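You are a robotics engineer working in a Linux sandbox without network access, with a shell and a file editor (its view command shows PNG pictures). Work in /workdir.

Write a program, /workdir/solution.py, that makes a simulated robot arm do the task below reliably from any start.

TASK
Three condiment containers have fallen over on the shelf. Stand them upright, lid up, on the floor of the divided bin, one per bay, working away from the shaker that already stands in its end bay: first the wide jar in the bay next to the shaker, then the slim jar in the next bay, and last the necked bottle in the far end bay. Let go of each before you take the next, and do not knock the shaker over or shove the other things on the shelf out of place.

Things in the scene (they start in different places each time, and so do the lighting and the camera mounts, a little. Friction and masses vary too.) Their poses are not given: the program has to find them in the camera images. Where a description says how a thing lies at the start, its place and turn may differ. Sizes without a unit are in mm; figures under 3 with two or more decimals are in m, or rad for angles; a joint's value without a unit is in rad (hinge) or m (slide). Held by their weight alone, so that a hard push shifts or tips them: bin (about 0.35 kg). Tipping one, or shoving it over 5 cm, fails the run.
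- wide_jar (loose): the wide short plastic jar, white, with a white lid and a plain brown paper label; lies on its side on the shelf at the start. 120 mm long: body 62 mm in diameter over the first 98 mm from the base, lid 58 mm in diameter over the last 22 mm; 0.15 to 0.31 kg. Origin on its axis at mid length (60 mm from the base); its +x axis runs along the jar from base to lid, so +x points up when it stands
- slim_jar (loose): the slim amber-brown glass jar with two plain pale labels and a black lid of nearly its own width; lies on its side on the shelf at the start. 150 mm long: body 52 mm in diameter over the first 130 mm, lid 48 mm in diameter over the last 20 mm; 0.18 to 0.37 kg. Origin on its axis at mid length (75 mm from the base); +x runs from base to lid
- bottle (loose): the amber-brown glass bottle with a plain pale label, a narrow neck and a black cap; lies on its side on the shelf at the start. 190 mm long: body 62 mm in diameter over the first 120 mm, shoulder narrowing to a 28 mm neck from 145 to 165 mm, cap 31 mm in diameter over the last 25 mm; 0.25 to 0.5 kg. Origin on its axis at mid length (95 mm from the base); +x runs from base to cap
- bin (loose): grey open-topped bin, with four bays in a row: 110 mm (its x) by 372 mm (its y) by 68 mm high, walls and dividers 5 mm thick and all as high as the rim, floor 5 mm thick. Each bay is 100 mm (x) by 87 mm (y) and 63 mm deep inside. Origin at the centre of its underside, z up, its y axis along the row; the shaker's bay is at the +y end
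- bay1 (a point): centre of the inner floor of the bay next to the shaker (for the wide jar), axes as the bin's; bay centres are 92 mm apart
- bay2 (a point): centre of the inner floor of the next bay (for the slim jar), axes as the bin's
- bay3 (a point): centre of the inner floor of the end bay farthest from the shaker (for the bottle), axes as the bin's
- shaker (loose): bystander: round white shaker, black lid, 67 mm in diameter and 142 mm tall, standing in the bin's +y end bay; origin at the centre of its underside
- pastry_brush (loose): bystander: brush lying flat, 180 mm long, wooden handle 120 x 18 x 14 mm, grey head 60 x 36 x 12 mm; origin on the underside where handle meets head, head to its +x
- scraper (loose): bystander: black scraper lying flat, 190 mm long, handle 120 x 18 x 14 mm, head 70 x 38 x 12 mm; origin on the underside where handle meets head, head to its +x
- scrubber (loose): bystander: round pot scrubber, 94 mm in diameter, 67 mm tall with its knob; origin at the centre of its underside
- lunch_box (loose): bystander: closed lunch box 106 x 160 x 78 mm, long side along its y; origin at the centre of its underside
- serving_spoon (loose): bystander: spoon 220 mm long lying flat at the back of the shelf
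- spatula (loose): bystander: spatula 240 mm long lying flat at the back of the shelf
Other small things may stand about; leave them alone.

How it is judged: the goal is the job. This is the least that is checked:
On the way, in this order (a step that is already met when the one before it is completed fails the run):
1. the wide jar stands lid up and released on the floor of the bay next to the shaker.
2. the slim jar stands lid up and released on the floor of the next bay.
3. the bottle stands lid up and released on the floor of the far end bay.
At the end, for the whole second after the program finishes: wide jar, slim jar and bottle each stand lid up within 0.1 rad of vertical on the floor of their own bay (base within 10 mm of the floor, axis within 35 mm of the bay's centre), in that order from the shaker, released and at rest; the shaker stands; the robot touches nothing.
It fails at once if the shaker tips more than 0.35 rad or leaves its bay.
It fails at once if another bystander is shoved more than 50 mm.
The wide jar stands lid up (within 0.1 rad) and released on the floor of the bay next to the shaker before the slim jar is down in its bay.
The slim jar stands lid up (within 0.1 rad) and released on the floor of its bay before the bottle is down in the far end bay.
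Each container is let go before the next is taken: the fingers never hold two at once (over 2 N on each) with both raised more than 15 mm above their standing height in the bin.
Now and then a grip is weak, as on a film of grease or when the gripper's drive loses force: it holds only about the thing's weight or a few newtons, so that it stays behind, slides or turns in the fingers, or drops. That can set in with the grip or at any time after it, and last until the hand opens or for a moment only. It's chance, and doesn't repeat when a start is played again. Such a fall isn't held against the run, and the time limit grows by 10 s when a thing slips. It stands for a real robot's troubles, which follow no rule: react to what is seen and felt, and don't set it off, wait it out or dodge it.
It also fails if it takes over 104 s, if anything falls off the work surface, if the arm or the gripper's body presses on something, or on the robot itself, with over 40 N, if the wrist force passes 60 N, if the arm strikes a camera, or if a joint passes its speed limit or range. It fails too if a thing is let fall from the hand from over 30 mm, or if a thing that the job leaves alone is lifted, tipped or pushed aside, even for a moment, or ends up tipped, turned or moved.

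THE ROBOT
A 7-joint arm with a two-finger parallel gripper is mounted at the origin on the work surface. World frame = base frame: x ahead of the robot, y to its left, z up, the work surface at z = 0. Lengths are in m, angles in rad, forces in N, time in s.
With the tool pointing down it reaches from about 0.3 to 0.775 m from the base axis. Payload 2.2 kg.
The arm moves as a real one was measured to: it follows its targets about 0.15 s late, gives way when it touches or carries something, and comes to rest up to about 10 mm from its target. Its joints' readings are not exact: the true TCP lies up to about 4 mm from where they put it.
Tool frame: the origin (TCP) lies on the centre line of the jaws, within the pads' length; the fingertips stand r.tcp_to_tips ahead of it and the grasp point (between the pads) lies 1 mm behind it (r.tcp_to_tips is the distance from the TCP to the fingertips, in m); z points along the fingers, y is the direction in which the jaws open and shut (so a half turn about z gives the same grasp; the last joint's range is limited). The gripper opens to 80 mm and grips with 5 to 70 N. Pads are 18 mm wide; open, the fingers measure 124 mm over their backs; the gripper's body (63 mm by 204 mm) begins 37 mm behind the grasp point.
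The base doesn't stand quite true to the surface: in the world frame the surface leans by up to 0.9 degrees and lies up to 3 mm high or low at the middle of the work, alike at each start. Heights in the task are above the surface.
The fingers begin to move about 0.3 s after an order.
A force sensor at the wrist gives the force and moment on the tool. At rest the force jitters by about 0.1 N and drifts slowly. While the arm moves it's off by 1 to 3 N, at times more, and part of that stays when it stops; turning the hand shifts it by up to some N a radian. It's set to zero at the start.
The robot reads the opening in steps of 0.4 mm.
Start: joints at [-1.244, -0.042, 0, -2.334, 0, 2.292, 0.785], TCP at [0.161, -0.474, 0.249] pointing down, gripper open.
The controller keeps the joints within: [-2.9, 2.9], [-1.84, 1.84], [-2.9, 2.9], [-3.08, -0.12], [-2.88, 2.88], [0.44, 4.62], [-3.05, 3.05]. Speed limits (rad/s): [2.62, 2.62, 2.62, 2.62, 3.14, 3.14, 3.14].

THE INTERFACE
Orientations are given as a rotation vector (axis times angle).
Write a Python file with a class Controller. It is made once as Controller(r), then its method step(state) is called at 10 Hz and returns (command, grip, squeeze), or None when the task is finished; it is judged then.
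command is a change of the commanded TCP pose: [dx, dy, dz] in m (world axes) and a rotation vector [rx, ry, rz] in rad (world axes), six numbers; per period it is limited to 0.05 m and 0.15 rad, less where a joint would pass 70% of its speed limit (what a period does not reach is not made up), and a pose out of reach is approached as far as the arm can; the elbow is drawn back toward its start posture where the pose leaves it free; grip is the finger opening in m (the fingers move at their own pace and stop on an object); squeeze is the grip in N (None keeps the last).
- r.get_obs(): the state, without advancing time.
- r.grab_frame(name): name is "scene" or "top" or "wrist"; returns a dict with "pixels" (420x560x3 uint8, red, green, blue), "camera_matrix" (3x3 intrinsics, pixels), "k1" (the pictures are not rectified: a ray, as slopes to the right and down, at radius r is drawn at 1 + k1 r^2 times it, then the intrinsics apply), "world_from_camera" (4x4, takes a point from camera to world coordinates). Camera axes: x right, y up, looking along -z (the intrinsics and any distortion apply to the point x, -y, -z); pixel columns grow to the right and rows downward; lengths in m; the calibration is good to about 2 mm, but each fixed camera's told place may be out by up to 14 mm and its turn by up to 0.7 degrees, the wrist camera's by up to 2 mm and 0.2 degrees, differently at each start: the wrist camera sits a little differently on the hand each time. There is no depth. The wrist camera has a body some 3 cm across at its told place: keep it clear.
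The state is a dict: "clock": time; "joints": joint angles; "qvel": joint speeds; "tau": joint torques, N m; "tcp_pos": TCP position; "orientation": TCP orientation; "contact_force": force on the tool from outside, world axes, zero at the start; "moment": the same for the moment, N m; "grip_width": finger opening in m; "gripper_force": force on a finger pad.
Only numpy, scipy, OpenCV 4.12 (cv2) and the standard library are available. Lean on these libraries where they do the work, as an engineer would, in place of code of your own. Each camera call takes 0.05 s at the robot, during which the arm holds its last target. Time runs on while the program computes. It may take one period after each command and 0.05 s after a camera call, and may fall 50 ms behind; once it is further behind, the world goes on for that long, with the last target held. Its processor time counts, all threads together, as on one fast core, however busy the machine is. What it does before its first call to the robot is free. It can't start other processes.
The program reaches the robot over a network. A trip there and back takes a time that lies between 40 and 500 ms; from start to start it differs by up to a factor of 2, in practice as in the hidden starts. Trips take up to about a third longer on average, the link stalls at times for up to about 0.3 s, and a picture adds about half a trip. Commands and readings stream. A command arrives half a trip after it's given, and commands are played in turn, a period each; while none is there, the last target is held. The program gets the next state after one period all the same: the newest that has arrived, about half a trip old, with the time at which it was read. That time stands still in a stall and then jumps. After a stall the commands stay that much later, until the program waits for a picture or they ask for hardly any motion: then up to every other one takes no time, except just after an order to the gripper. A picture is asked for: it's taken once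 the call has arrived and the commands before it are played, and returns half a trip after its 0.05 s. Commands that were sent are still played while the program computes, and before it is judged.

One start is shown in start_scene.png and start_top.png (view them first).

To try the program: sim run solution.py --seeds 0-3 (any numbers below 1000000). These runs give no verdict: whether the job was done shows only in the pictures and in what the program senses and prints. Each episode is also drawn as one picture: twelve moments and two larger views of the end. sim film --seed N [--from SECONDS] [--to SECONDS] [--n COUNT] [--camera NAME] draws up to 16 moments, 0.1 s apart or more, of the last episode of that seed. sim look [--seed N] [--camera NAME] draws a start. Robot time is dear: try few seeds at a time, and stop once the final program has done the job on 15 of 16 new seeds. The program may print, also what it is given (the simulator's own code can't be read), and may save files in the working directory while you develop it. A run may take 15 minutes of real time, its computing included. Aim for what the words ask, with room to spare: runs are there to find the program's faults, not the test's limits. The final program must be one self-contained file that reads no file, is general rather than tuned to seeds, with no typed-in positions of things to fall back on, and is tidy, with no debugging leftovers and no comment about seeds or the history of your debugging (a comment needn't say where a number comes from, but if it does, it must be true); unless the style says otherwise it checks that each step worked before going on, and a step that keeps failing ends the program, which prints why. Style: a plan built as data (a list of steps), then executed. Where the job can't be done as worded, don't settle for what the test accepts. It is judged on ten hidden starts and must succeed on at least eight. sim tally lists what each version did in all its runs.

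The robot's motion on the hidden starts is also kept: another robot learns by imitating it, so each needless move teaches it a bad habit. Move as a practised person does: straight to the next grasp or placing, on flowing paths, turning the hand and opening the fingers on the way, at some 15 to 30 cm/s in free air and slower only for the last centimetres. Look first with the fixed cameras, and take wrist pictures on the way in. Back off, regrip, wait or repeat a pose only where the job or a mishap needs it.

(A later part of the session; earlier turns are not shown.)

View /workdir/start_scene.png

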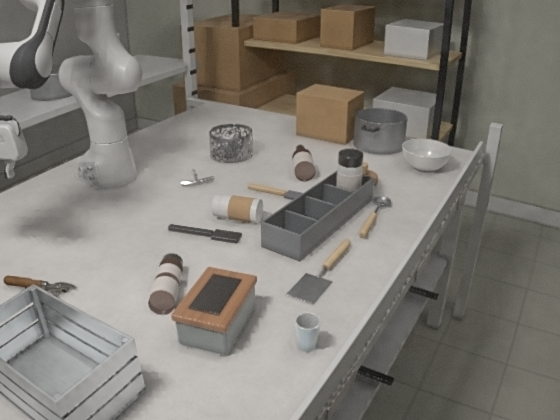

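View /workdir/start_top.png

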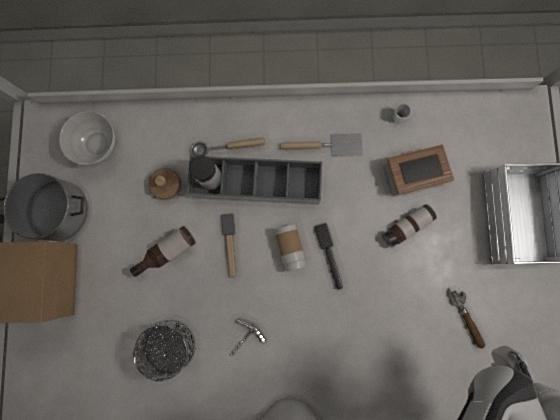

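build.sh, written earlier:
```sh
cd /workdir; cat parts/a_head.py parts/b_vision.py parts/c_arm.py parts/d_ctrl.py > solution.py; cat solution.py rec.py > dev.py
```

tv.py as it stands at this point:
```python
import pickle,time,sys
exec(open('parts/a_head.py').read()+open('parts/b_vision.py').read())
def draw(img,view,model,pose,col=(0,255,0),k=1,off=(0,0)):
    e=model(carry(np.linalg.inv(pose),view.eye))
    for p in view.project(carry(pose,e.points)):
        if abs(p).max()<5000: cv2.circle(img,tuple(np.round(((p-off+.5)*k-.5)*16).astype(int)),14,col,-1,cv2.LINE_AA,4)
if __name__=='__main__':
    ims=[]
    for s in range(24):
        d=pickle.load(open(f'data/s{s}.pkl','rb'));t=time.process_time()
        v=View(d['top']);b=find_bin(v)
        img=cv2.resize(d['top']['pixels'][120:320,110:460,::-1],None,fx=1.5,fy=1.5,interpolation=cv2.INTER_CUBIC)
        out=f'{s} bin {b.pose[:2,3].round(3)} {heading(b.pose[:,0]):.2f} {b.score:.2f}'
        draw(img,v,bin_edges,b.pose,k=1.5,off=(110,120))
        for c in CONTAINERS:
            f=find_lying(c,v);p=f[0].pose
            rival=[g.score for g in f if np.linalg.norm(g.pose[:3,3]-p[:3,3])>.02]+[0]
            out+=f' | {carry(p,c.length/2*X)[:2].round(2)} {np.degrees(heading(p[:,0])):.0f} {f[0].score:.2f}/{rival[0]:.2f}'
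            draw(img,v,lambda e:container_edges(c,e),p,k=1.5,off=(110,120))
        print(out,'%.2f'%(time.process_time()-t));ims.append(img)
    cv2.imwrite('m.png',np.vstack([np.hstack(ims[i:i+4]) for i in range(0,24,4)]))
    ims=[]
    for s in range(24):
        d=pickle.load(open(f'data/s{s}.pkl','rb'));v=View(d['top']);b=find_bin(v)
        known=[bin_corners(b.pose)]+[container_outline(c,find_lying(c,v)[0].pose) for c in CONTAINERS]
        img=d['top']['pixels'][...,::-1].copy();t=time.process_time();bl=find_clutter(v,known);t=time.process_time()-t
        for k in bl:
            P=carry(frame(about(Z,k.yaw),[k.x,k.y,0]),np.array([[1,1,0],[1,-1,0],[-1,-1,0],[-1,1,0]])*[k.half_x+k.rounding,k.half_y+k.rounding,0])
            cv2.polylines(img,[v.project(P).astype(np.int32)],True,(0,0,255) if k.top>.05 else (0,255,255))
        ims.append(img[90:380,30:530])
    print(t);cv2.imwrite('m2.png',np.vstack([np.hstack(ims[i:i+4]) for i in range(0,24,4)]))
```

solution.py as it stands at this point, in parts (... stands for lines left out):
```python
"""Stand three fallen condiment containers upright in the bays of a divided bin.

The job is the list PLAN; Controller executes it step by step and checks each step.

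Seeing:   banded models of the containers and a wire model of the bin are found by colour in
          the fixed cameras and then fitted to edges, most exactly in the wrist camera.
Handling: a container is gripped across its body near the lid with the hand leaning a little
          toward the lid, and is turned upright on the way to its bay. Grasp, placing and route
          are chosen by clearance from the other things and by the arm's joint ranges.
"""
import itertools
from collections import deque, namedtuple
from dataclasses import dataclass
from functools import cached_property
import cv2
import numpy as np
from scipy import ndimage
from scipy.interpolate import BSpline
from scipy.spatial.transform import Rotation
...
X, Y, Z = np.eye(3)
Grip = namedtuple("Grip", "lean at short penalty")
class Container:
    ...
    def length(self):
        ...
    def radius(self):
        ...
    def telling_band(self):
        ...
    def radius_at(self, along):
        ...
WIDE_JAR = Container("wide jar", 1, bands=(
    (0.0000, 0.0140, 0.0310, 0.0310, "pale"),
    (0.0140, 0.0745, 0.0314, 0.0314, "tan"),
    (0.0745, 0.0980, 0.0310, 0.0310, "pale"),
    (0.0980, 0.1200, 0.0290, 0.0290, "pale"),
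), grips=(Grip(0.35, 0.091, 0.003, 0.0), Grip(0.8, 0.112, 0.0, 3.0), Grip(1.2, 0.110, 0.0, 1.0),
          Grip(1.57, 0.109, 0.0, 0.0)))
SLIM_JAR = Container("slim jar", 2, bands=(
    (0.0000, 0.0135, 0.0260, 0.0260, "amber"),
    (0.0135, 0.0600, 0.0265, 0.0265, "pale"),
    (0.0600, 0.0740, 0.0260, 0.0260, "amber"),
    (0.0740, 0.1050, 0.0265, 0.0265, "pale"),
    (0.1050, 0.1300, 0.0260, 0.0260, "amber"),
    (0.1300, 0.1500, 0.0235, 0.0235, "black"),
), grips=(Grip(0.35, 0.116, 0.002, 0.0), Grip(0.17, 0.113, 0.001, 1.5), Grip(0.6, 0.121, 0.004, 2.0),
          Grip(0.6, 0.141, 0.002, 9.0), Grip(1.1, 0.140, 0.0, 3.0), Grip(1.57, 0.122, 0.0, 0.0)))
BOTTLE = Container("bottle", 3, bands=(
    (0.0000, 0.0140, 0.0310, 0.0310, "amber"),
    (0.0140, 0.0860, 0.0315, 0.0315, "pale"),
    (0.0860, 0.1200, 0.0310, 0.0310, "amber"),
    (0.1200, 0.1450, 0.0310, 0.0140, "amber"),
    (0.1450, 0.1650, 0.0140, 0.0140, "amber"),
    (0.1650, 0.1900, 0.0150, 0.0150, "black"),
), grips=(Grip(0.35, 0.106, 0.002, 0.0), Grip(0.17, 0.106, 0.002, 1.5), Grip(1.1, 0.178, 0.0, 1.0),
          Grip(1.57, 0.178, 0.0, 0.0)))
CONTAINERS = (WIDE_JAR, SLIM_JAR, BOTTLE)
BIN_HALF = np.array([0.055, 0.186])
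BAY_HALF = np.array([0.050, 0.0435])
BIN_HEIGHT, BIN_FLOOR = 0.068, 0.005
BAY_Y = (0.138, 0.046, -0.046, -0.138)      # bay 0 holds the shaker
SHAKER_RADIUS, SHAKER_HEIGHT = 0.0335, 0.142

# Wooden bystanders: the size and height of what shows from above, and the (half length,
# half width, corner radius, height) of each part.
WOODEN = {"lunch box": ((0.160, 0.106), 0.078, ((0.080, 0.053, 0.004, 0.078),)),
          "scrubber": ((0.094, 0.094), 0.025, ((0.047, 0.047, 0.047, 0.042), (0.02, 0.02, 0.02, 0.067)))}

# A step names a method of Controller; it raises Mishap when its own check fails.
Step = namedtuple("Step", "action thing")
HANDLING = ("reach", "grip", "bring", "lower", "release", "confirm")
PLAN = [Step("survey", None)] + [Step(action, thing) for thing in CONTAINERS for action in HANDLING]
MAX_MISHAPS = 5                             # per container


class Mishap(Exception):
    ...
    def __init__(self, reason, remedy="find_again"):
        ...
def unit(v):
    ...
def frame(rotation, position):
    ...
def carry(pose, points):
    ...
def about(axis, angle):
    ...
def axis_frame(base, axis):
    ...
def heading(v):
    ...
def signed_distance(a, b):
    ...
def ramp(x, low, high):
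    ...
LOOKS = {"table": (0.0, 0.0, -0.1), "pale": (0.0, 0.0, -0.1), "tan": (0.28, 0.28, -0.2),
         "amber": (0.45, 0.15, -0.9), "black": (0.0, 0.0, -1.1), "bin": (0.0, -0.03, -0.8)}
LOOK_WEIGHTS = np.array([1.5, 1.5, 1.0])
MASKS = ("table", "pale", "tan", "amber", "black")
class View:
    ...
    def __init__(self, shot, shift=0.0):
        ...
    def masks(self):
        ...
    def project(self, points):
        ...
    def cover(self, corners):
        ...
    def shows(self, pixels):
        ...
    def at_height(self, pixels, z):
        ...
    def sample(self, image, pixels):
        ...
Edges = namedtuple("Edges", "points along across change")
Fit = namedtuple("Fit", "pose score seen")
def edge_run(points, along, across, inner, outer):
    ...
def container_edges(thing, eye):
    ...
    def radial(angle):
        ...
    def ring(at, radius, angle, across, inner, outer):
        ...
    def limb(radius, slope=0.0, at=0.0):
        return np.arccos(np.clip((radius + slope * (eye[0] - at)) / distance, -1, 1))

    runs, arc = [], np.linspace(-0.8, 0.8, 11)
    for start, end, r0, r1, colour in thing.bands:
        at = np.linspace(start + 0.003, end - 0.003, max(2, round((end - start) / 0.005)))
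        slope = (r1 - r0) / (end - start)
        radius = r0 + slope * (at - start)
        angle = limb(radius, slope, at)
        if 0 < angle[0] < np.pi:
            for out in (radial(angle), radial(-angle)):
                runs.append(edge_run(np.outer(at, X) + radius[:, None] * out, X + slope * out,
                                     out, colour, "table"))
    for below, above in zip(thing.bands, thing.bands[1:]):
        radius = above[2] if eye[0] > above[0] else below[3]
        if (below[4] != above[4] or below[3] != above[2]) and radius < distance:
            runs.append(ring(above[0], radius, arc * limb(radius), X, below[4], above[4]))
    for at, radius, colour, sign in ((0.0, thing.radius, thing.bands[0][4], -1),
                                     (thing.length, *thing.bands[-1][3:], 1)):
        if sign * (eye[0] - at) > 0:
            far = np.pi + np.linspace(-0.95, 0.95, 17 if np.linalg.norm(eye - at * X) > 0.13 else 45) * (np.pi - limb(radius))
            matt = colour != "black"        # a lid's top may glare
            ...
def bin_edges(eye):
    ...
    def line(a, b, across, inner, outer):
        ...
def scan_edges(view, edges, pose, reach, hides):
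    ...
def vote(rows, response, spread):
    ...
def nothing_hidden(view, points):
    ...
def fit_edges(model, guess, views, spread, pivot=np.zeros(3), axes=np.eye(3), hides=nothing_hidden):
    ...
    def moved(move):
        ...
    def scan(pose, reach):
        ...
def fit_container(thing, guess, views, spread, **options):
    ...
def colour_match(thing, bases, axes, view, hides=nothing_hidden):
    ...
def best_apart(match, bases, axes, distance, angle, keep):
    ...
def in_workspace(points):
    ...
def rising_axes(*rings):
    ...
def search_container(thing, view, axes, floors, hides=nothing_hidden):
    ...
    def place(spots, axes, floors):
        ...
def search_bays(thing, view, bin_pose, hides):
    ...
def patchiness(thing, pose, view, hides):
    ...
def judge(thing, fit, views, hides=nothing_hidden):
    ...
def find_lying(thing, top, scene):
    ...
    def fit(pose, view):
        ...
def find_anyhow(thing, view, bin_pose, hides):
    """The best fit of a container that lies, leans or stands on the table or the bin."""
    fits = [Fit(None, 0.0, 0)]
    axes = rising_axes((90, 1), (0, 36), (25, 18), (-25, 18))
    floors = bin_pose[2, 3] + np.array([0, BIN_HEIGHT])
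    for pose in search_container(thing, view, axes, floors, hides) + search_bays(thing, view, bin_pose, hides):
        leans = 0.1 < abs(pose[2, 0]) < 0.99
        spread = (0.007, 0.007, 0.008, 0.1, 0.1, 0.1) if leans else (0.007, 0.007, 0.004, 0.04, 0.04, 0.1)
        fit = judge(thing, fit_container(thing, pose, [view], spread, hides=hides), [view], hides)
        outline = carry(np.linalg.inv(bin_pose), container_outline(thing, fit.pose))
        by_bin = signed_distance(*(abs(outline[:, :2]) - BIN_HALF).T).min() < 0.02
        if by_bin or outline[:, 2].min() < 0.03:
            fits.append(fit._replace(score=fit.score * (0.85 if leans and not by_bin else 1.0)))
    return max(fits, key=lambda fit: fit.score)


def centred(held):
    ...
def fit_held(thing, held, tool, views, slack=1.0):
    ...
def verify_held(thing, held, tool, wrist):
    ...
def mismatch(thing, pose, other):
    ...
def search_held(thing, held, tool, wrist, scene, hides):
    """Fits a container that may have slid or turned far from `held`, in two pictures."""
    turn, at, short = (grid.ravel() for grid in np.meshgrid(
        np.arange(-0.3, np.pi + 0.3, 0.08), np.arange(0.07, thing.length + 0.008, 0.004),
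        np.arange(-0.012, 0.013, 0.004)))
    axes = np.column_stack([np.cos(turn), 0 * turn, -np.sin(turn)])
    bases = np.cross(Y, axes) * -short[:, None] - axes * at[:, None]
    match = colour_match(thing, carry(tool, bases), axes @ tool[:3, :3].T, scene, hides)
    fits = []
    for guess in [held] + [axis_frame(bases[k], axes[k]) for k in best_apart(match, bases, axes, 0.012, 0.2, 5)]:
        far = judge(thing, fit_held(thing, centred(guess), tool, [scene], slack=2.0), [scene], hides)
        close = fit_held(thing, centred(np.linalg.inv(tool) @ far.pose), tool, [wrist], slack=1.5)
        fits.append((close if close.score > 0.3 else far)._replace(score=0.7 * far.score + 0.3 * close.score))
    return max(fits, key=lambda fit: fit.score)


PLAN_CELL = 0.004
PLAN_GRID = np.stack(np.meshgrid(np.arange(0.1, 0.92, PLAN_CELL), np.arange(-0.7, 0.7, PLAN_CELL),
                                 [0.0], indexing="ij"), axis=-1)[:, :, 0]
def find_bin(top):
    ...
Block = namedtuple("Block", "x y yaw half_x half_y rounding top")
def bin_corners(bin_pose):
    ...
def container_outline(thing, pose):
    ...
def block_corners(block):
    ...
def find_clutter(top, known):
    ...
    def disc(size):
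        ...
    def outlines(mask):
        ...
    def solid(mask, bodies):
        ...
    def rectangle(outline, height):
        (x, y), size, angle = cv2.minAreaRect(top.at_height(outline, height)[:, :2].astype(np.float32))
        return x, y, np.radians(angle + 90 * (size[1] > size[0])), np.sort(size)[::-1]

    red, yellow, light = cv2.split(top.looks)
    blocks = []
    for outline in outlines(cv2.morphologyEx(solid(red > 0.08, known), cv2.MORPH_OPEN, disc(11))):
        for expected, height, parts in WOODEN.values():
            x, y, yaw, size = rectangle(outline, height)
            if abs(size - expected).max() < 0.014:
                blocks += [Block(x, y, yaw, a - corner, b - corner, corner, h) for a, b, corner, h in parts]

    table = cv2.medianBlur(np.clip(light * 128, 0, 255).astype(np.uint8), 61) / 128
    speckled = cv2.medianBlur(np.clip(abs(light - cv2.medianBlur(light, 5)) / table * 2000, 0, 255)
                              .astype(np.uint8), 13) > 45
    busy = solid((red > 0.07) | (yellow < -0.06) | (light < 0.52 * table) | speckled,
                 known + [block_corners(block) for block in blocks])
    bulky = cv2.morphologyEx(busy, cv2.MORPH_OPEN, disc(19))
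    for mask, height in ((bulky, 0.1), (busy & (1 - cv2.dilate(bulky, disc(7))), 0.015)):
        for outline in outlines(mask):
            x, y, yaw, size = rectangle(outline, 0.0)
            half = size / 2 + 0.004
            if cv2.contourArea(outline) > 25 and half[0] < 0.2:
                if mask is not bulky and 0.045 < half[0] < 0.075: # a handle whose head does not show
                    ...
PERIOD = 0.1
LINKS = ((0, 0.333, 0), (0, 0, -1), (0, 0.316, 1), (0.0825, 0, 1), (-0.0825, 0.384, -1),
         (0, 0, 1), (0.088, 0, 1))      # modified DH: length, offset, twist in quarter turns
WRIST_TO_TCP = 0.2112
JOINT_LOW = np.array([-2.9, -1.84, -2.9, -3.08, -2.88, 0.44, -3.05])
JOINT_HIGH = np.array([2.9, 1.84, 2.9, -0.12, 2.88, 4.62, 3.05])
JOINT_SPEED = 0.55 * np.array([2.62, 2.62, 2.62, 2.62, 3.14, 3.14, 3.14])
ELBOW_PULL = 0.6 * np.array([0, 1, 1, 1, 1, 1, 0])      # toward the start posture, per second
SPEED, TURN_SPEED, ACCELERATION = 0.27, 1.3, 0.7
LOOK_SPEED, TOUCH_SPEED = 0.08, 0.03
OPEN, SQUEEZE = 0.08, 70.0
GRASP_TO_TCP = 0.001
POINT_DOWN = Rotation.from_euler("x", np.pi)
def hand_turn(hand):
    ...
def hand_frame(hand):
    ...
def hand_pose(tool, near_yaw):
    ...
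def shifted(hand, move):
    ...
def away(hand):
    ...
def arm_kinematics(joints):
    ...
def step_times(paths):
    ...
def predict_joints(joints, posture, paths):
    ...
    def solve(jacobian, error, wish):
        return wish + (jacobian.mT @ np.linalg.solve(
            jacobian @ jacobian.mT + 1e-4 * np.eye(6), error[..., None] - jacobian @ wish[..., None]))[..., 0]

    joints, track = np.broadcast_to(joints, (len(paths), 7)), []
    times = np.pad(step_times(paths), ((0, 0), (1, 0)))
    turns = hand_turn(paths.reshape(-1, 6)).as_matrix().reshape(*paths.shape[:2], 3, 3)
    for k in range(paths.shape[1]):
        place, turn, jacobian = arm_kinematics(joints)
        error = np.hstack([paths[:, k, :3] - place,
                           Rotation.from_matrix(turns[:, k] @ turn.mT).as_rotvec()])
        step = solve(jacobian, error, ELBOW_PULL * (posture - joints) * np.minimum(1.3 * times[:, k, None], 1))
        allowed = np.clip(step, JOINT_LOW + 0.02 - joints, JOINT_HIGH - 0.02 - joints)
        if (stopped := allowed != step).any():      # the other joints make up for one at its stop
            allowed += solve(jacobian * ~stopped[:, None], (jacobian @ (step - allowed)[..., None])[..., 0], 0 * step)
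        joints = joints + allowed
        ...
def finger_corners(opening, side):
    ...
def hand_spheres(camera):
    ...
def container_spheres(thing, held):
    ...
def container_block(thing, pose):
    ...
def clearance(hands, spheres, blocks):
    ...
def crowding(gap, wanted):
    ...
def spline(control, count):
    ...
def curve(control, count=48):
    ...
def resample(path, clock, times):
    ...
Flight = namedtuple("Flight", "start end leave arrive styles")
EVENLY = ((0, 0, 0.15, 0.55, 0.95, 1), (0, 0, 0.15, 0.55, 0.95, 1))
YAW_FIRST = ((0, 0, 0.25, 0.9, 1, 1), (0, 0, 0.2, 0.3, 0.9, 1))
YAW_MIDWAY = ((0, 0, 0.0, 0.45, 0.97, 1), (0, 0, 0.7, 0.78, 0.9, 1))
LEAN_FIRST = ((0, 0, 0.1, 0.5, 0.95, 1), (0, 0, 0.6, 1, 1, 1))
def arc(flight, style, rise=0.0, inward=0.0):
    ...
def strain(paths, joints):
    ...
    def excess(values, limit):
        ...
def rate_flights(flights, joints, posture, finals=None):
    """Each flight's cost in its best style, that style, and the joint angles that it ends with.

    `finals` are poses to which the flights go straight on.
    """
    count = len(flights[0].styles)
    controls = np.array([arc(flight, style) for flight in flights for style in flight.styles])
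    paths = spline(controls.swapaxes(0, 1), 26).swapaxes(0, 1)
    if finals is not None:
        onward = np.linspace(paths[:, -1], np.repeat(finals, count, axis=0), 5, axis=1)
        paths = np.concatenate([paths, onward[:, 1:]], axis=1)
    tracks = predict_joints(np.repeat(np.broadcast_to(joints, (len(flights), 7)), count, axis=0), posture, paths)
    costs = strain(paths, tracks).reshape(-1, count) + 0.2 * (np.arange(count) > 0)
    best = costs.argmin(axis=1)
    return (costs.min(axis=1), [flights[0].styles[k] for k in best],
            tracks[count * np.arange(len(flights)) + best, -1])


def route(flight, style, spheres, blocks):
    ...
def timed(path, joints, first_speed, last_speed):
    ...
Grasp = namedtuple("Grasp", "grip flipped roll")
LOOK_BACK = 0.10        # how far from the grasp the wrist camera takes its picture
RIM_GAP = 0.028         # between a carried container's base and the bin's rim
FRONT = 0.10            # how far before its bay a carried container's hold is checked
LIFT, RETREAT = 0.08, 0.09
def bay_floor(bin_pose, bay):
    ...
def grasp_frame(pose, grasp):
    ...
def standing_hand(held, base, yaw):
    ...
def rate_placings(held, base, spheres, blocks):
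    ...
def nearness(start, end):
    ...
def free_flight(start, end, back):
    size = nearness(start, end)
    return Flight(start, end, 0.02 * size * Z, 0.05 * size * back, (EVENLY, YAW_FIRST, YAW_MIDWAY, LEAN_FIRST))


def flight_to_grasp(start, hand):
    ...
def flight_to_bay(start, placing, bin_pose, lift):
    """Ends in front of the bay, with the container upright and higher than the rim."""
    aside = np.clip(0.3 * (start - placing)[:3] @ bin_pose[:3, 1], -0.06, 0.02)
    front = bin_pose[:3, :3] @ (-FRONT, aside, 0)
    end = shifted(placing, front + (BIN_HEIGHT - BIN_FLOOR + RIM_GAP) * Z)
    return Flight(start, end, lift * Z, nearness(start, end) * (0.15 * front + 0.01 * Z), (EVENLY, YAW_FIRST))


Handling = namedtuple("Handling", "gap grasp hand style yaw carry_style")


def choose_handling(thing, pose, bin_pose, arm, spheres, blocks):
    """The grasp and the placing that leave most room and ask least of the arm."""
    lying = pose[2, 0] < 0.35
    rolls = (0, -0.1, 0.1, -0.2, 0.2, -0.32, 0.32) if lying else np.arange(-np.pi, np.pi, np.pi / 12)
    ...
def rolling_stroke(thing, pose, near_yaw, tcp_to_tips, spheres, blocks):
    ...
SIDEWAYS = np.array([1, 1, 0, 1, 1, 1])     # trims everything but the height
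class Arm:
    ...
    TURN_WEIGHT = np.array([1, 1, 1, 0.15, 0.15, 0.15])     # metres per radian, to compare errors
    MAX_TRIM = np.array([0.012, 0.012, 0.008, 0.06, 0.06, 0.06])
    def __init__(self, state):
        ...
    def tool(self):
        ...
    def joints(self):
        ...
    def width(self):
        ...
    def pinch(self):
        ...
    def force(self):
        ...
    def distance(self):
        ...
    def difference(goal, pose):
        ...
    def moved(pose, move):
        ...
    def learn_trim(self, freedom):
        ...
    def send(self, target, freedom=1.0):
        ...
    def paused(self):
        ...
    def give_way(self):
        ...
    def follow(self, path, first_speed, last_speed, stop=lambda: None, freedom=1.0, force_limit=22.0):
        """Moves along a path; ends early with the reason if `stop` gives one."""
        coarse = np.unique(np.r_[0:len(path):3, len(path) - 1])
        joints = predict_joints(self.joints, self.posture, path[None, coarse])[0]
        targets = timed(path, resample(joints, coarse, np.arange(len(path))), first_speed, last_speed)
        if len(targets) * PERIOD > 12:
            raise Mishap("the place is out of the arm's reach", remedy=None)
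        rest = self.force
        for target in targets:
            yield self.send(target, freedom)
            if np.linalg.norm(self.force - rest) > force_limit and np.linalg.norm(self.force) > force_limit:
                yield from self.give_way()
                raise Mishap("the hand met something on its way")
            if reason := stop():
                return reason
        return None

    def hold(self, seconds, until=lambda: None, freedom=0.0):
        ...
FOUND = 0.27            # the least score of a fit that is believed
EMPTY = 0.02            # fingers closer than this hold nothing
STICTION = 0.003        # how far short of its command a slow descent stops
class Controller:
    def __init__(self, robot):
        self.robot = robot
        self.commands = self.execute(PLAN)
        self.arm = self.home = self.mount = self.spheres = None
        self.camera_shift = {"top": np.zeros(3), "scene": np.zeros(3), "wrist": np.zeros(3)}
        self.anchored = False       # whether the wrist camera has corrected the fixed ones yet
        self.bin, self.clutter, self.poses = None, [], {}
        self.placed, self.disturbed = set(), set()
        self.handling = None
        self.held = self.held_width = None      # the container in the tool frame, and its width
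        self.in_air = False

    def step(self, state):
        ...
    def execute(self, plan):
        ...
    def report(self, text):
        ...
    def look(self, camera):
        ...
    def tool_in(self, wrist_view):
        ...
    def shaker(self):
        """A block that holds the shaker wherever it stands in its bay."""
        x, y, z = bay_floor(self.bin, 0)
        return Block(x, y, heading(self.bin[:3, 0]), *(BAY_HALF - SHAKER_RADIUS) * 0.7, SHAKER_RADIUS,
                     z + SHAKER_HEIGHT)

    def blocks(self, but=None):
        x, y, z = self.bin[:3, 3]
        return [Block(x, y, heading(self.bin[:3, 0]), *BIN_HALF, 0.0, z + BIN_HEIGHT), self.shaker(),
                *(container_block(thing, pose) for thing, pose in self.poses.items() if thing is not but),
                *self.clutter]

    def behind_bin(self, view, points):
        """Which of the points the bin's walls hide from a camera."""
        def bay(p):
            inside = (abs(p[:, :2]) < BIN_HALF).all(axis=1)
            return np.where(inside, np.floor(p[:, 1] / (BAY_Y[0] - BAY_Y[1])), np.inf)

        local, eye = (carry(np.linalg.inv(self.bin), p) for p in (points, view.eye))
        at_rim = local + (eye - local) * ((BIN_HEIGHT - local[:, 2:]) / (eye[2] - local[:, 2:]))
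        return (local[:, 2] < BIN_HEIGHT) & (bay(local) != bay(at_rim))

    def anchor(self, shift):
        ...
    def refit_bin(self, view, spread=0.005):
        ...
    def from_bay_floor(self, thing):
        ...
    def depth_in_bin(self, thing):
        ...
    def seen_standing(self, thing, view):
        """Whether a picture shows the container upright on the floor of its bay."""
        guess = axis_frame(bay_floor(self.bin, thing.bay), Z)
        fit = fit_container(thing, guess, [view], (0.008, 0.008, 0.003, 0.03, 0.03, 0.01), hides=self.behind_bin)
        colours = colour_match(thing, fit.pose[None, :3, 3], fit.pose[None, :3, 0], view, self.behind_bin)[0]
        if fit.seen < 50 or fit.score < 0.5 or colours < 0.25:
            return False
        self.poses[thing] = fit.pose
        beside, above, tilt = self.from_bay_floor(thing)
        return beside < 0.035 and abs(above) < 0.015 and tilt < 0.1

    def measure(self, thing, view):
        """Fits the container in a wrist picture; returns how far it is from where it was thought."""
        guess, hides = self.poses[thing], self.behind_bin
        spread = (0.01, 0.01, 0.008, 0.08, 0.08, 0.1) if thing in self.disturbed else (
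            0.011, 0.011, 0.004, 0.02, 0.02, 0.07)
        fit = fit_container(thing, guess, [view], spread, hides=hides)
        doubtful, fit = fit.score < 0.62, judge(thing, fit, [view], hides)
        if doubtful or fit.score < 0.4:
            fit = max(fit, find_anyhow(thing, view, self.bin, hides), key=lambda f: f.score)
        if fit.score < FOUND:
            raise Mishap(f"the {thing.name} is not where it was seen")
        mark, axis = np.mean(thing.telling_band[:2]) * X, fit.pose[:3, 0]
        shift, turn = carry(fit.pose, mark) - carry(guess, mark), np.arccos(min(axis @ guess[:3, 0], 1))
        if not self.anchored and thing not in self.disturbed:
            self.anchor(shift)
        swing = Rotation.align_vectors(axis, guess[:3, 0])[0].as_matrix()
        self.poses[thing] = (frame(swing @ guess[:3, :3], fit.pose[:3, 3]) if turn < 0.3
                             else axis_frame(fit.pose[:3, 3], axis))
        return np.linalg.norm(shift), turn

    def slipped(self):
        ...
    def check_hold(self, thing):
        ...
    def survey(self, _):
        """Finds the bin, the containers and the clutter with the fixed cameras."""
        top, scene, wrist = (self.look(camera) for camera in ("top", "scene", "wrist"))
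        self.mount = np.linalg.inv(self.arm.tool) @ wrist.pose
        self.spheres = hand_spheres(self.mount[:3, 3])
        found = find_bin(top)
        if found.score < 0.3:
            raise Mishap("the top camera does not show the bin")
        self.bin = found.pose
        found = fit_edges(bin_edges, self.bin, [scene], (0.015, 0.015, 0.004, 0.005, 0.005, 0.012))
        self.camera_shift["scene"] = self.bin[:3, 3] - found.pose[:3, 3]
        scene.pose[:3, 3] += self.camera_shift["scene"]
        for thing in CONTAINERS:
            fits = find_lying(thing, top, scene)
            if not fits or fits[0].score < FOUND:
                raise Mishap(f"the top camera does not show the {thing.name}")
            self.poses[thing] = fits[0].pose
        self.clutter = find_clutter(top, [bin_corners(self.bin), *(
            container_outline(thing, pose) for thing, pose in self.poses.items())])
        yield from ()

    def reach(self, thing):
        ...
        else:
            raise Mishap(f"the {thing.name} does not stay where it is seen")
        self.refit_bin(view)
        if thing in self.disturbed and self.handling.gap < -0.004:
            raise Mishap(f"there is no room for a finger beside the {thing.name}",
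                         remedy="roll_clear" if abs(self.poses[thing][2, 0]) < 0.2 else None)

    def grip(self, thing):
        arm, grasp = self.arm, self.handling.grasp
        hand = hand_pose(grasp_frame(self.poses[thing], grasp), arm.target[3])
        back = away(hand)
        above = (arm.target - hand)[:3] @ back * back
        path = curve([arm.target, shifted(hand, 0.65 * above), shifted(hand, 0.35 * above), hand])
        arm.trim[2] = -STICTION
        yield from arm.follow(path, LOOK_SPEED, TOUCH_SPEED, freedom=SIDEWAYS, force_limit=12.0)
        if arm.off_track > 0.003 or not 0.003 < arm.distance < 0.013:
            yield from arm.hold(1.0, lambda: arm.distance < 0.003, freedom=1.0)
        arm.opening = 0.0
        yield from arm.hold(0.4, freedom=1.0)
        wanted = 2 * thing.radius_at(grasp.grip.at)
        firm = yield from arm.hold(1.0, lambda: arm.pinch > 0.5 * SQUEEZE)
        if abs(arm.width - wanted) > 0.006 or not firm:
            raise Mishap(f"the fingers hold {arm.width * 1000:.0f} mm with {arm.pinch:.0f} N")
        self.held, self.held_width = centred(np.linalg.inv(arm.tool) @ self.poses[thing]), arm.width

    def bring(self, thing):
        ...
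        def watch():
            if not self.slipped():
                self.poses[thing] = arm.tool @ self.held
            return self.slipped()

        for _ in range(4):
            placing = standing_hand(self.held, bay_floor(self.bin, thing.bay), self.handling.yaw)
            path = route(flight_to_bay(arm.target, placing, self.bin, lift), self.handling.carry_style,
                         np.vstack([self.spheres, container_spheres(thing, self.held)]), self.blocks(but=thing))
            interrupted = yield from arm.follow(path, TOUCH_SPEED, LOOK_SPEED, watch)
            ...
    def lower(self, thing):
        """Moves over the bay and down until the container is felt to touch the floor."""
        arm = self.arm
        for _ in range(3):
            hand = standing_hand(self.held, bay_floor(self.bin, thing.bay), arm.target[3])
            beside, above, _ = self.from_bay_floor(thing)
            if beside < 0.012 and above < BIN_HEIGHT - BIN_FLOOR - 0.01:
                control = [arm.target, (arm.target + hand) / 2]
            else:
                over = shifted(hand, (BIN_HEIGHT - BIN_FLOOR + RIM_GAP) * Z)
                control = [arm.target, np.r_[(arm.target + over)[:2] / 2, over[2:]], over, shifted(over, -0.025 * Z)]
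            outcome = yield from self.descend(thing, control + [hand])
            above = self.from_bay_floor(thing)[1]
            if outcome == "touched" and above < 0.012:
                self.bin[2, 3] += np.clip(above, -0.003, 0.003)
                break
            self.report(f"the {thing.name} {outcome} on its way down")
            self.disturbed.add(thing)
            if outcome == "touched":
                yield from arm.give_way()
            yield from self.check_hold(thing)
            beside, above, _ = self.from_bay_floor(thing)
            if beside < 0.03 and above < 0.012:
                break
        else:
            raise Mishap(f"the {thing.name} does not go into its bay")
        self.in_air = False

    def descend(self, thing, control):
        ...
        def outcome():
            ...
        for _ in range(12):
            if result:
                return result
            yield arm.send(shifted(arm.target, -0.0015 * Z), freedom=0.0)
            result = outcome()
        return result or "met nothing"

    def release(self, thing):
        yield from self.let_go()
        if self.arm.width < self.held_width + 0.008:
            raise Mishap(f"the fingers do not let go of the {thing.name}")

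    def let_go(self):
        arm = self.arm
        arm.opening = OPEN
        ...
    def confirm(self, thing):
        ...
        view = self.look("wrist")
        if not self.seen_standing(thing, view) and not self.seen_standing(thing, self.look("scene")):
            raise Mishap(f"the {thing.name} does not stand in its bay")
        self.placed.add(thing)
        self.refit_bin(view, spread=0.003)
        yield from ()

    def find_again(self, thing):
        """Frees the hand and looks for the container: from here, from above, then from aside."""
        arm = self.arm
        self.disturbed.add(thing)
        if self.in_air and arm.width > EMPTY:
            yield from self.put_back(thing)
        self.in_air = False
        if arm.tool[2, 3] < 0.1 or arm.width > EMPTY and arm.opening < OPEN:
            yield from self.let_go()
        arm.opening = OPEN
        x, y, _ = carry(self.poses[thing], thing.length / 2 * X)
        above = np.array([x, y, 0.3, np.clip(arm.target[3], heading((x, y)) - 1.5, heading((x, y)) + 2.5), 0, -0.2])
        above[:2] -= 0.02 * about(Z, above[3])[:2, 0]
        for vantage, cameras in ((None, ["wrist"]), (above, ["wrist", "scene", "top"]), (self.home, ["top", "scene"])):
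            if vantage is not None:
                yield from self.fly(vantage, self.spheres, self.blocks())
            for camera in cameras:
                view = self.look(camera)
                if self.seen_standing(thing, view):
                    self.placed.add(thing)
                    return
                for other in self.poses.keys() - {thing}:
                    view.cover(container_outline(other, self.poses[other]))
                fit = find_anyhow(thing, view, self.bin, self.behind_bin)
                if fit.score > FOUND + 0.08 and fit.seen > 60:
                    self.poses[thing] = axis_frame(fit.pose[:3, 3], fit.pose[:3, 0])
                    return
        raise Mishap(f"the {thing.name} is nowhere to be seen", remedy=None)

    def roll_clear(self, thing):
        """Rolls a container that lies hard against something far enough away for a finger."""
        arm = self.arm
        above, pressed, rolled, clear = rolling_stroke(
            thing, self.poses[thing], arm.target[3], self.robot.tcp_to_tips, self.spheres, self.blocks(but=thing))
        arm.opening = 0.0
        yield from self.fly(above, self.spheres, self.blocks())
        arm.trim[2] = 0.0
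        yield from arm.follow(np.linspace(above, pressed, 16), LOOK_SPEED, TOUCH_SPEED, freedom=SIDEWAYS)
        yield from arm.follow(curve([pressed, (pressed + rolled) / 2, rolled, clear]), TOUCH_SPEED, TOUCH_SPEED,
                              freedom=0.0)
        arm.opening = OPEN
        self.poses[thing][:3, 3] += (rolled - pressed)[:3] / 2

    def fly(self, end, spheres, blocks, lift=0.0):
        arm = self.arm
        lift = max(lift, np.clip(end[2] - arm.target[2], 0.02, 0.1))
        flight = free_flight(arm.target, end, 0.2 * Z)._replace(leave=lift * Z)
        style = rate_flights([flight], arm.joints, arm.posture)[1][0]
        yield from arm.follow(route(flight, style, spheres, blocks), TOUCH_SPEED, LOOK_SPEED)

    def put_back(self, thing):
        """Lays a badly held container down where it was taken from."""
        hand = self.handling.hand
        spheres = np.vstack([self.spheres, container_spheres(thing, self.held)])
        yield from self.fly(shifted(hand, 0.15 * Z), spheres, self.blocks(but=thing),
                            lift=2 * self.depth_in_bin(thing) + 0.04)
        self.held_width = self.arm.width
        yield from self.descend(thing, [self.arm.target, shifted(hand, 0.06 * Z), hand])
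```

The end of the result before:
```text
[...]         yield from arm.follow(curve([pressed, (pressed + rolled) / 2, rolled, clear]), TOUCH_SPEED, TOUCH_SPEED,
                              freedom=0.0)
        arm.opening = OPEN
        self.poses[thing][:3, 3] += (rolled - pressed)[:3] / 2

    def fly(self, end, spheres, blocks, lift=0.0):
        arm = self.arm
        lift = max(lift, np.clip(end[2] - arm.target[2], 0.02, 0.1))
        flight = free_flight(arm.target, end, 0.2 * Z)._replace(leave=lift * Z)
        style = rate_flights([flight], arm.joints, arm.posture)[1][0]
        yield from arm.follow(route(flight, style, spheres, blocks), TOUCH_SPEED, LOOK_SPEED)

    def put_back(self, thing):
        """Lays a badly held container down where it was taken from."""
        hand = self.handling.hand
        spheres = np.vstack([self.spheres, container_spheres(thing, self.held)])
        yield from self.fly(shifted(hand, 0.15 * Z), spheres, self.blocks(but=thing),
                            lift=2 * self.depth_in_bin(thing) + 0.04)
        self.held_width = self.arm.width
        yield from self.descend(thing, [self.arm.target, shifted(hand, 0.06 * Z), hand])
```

```bash
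cd /workdir && python3 - <<'E'
def sub(p,pairs):
    s=open(p).read()
    for a,b in pairs:
        assert s.count(a)==1,(p,a,s.count(a)); s=s.replace(a,b)
    open(p,'w').write(s)
sub('parts/a_head.py',[
('''The job is the list PLAN; Controller executes it step by step and checks each step.
''','''The job is the list PLAN; Controller executes it step by step and checks each step. When a step
fails, a remedy and that container's steps are put at the head of the list again.
'''),
('''# A step names a method of Controller; it raises Mishap when its own check fails.''','''# A step names a method of Controller, which raises Mishap when its own check fails.''')])
sub('parts/b_vision.py',[
('''            far = np.pi + np.linspace(-0.95, 0.95, 17 if np.linalg.norm(eye - at * X) > 0.13 else 45) * (np.pi - limb(radius))
''','''            count = 17 if np.linalg.norm(eye - at * X) > 0.13 else 45
            far = np.pi + np.linspace(-0.95, 0.95, count) * (np.pi - limb(radius))
'''),
('''    for pose in search_container(thing, view, axes, floors, hides) + search_bays(thing, view, bin_pose, hides):
''','''    guesses = search_container(thing, view, axes, floors, hides) + search_bays(thing, view, bin_pose, hides)
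    for pose in guesses:
'''),
('''    for guess in [held] + [axis_frame(bases[k], axes[k]) for k in best_apart(match, bases, axes, 0.012, 0.2, 5)]:
''','''    guesses = [axis_frame(bases[k], axes[k]) for k in best_apart(match, bases, axes, 0.012, 0.2, 5)]
    for guess in [held, *guesses]:
'''),
('''0.075: # a handle''','''0.075:    # a handle'''),
])
sub('parts/c_arm.py',[
('''        step = solve(jacobian, error, ELBOW_PULL * (posture - joints) * np.minimum(1.3 * times[:, k, None], 1))
''','''        pull = ELBOW_PULL * (posture - joints) * np.minimum(1.3 * times[:, k, None], 1)
        step = solve(jacobian, error, pull)
'''),
('''            allowed += solve(jacobian * ~stopped[:, None], (jacobian @ (step - allowed)[..., None])[..., 0], 0 * step)
''','''            missing = (jacobian @ (step - allowed)[..., None])[..., 0]
            allowed += solve(jacobian * ~stopped[:, None], missing, 0 * step)
'''),
('''    tracks = predict_joints(np.repeat(np.broadcast_to(joints, (len(flights), 7)), count, axis=0), posture, paths)
''','''    starts = np.repeat(np.broadcast_to(joints, (len(flights), 7)), count, axis=0)
    tracks = predict_joints(starts, posture, paths)
'''),
('''    return Flight(start, end, 0.02 * size * Z, 0.05 * size * back, (EVENLY, YAW_FIRST, YAW_MIDWAY, LEAN_FIRST))
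''','''    styles = (EVENLY, YAW_FIRST, YAW_MIDWAY, LEAN_FIRST)
    return Flight(start, end, 0.02 * size * Z, 0.05 * size * back, styles)
'''),
('''Handling = namedtuple(''','''# The chosen way with a container: the room around its grasp, the grasp and its hand pose, the
# style of the flight to it, the yaw for placing, and the style of the flight to the bay.
Handling = namedtuple('''),
])
sub('parts/d_ctrl.py',[
('''        fit = fit_container(thing, guess, [view], (0.008, 0.008, 0.003, 0.03, 0.03, 0.01), hides=self.behind_bin)
''','''        spread = (0.008, 0.008, 0.003, 0.03, 0.03, 0.01)
        fit = fit_container(thing, guess, [view], spread, hides=self.behind_bin)
'''),
('''        spread = (0.01, 0.01, 0.008, 0.08, 0.08, 0.1) if thing in self.disturbed else (
            0.011, 0.011, 0.004, 0.02, 0.02, 0.07)
''','''        spread = ((0.01, 0.01, 0.008, 0.08, 0.08, 0.1) if thing in self.disturbed
                  else (0.011, 0.011, 0.004, 0.02, 0.02, 0.07))
'''),
('''            if not fits or fits[0].score < FOUND:''','''            if not fits or fits[0].score < FOUND / 2:       # the wrist camera will check it'''),
('''    def grip(self, thing):
''','''    def grip(self, thing):
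        """Goes down around the container and closes the fingers as the hand arrives."""
'''),
('''            path = route(flight_to_bay(arm.target, placing, self.bin, lift), self.handling.carry_style,
                         np.vstack([self.spheres, container_spheres(thing, self.held)]), self.blocks(but=thing))
''','''            path = route(flight_to_bay(arm.target, placing, self.bin, lift), self.handling.carry_style,
                         self.loaded_spheres(thing), self.blocks(but=thing))
'''),
('''    def behind_bin(self''','''    def loaded_spheres(self, thing):
        return np.vstack([self.spheres, container_spheres(thing, self.held)])

    def behind_bin(self'''),
('''                control = [arm.target, np.r_[(arm.target + over)[:2] / 2, over[2:]], over, shifted(over, -0.025 * Z)]
''','''                halfway = np.r_[(arm.target + over)[:2] / 2, over[2:]]
                control = [arm.target, halfway, over, shifted(over, -0.025 * Z)]
'''),
('''    def release(self, thing):
''','''    def release(self, thing):
        """Opens the fingers and draws the hand back."""
'''),
('''        above = np.array([x, y, 0.3, np.clip(arm.target[3], heading((x, y)) - 1.5, heading((x, y)) + 2.5), 0, -0.2])
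        above[:2] -= 0.02 * about(Z, above[3])[:2, 0]
        for vantage, cameras in ((None, ["wrist"]), (above, ["wrist", "scene", "top"]), (self.home, ["top", "scene"])):
''','''        yaw = np.clip(arm.target[3], heading((x, y)) - 1.5, heading((x, y)) + 2.5)
        above = np.array([x - 0.02 * np.cos(yaw), y - 0.02 * np.sin(yaw), 0.3, yaw, 0, -0.2])
        vantages = ((None, ["wrist"]), (above, ["wrist", "scene", "top"]), (self.home, ["top", "scene"]))
        for vantage, cameras in vantages:
'''),
('''        above, pressed, rolled, clear = rolling_stroke(
            thing, self.poses[thing], arm.target[3], self.robot.tcp_to_tips, self.spheres, self.blocks(but=thing))
''','''        above, pressed, rolled, clear = rolling_stroke(thing, self.poses[thing], arm.target[3],
                                                       self.robot.tcp_to_tips, self.spheres,
                                                       self.blocks(but=thing))
'''),
('''        yield from arm.follow(curve([pressed, (pressed + rolled) / 2, rolled, clear]), TOUCH_SPEED, TOUCH_SPEED,
                              freedom=0.0)
''','''        stroke = curve([pressed, (pressed + rolled) / 2, rolled, clear])
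        yield from arm.follow(stroke, TOUCH_SPEED, TOUCH_SPEED, freedom=0.0)
'''),
('''        spheres = np.vstack([self.spheres, container_spheres(thing, self.held)])
        yield from self.fly(shifted(hand, 0.15 * Z), spheres, self.blocks(but=thing),''','''        yield from self.fly(shifted(hand, 0.15 * Z), self.loaded_spheres(thing), self.blocks(but=thing),'''),
('''    def fly(self, end, spheres, blocks, lift=0.0):
''','''    def fly(self, end, spheres, blocks, lift=0.0):
        """Rises by `lift` at least and flies to the hand pose `end`."""
'''),
('''    def find_again(self, thing):''','''    # ---- the remedies

    def find_again(self, thing):'''),
('''        """Moves along a path; ends early with the reason if `stop` gives one."""''','''        """Moves along a path; ends early with the reason if `stop` gives one.

        `freedom` says in which of the six directions the trim may be learnt on the way.
        """'''),
('''        self.arm = self.home = self.mount = self.spheres = None
''','''        self.arm = self.home = None
        self.mount = self.spheres = None        # the wrist camera and the hand, in the tool frame
'''),
('''        self.anchored = False       # whether the wrist camera has corrected the fixed ones yet
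''','''        self.anchored = False                   # whether the wrist camera has corrected the fixed ones
'''),
('''        self.placed, self.disturbed = set(), set()
''','''        self.placed = set()
        self.disturbed = set()                  # containers that a mishap may have moved
'''),
('''        """A block that holds the shaker wherever it stands in its bay."""''','''        """A block for the shaker, with room for it to stand off the centre of its bay."""'''),
])
E
echo "FAULTS=[]" > fault.py; sh build.sh; python3 -m pyflakes solution.py; awk 'length>110{print FILENAME":"FNR": "length}' parts/*.py; sed -i 's/H.cost>5/H.gap<.008/; s/%H.cost/%(H.gap*1000)/' tp.py; python3 tp.py; python3 - <<'E'
import re,collections
s=open('/workdir/solution.py').read()
names=set(re.findall(r'^(?:def|class) (\w+)',s,re.M))|set(re.findall(r'^    def (\w+)',s,re.M))|set(re.findall(r'\b[A-Z][A-Z_]{2,}\b',s))
print([n for n in names if len(re.findall(r'\b'+n+r'\b',s))<2])
E
```

```text
3 wide 23.4 0.35 0 EY roll 0.00 yaw -2.13 -> 1.20 gap [78. 23. 19. 13.] q5 1.3 q3 0.6 q6 3.3 dq 3.1 room 0.26 t 0.065
13 slim 7.1 0.35 0 EE roll 0.10 yaw 2.90 -> 1.20 gap [48.  7. 34. 38.] q5 1.4 q3 0.5 q6 3.3 dq 1.6 room 0.59 t 0.128
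16 wide 19.0 0.35 0 ME roll 0.10 yaw 4.04 -> 1.20 gap [71. 19. 32. 13.] q5 1.6 q3 0.3 q6 3.4 dq 5.4 room 0.25 t 0.114
18 wide 24.4 0.35 0 EY roll 0.00 yaw -1.88 -> 1.20 gap [60. 24. 30. 13.] q5 0.4 q3 1.3 q6 3.0 dq 2.4 room 0.19 t 0.117
22 wide 7.9 0.35 0 EE roll -0.32 yaw 1.23 -> 1.20 gap [60.  8. 24. 13.] q5 1.3 q3 1.2 q6 2.9 dq 2.0 room 0.70 t 0.100
22 slim 13.9 0.17 0 EE roll 0.10 yaw 4.44 -> 1.00 gap [48. 14. 34. 25.] q5 1.6 q3 1.0 q6 3.1 dq 1.3 room 0.10 t 0.122
['INTER_LINEAR', 'TCP', 'BORDER_REPLICATE', 'MORPH_CLOSE', 'CHAIN_APPROX_SIMPLE', 'MORPH_ELLIPSE', 'RETR_EXTERNAL']
```

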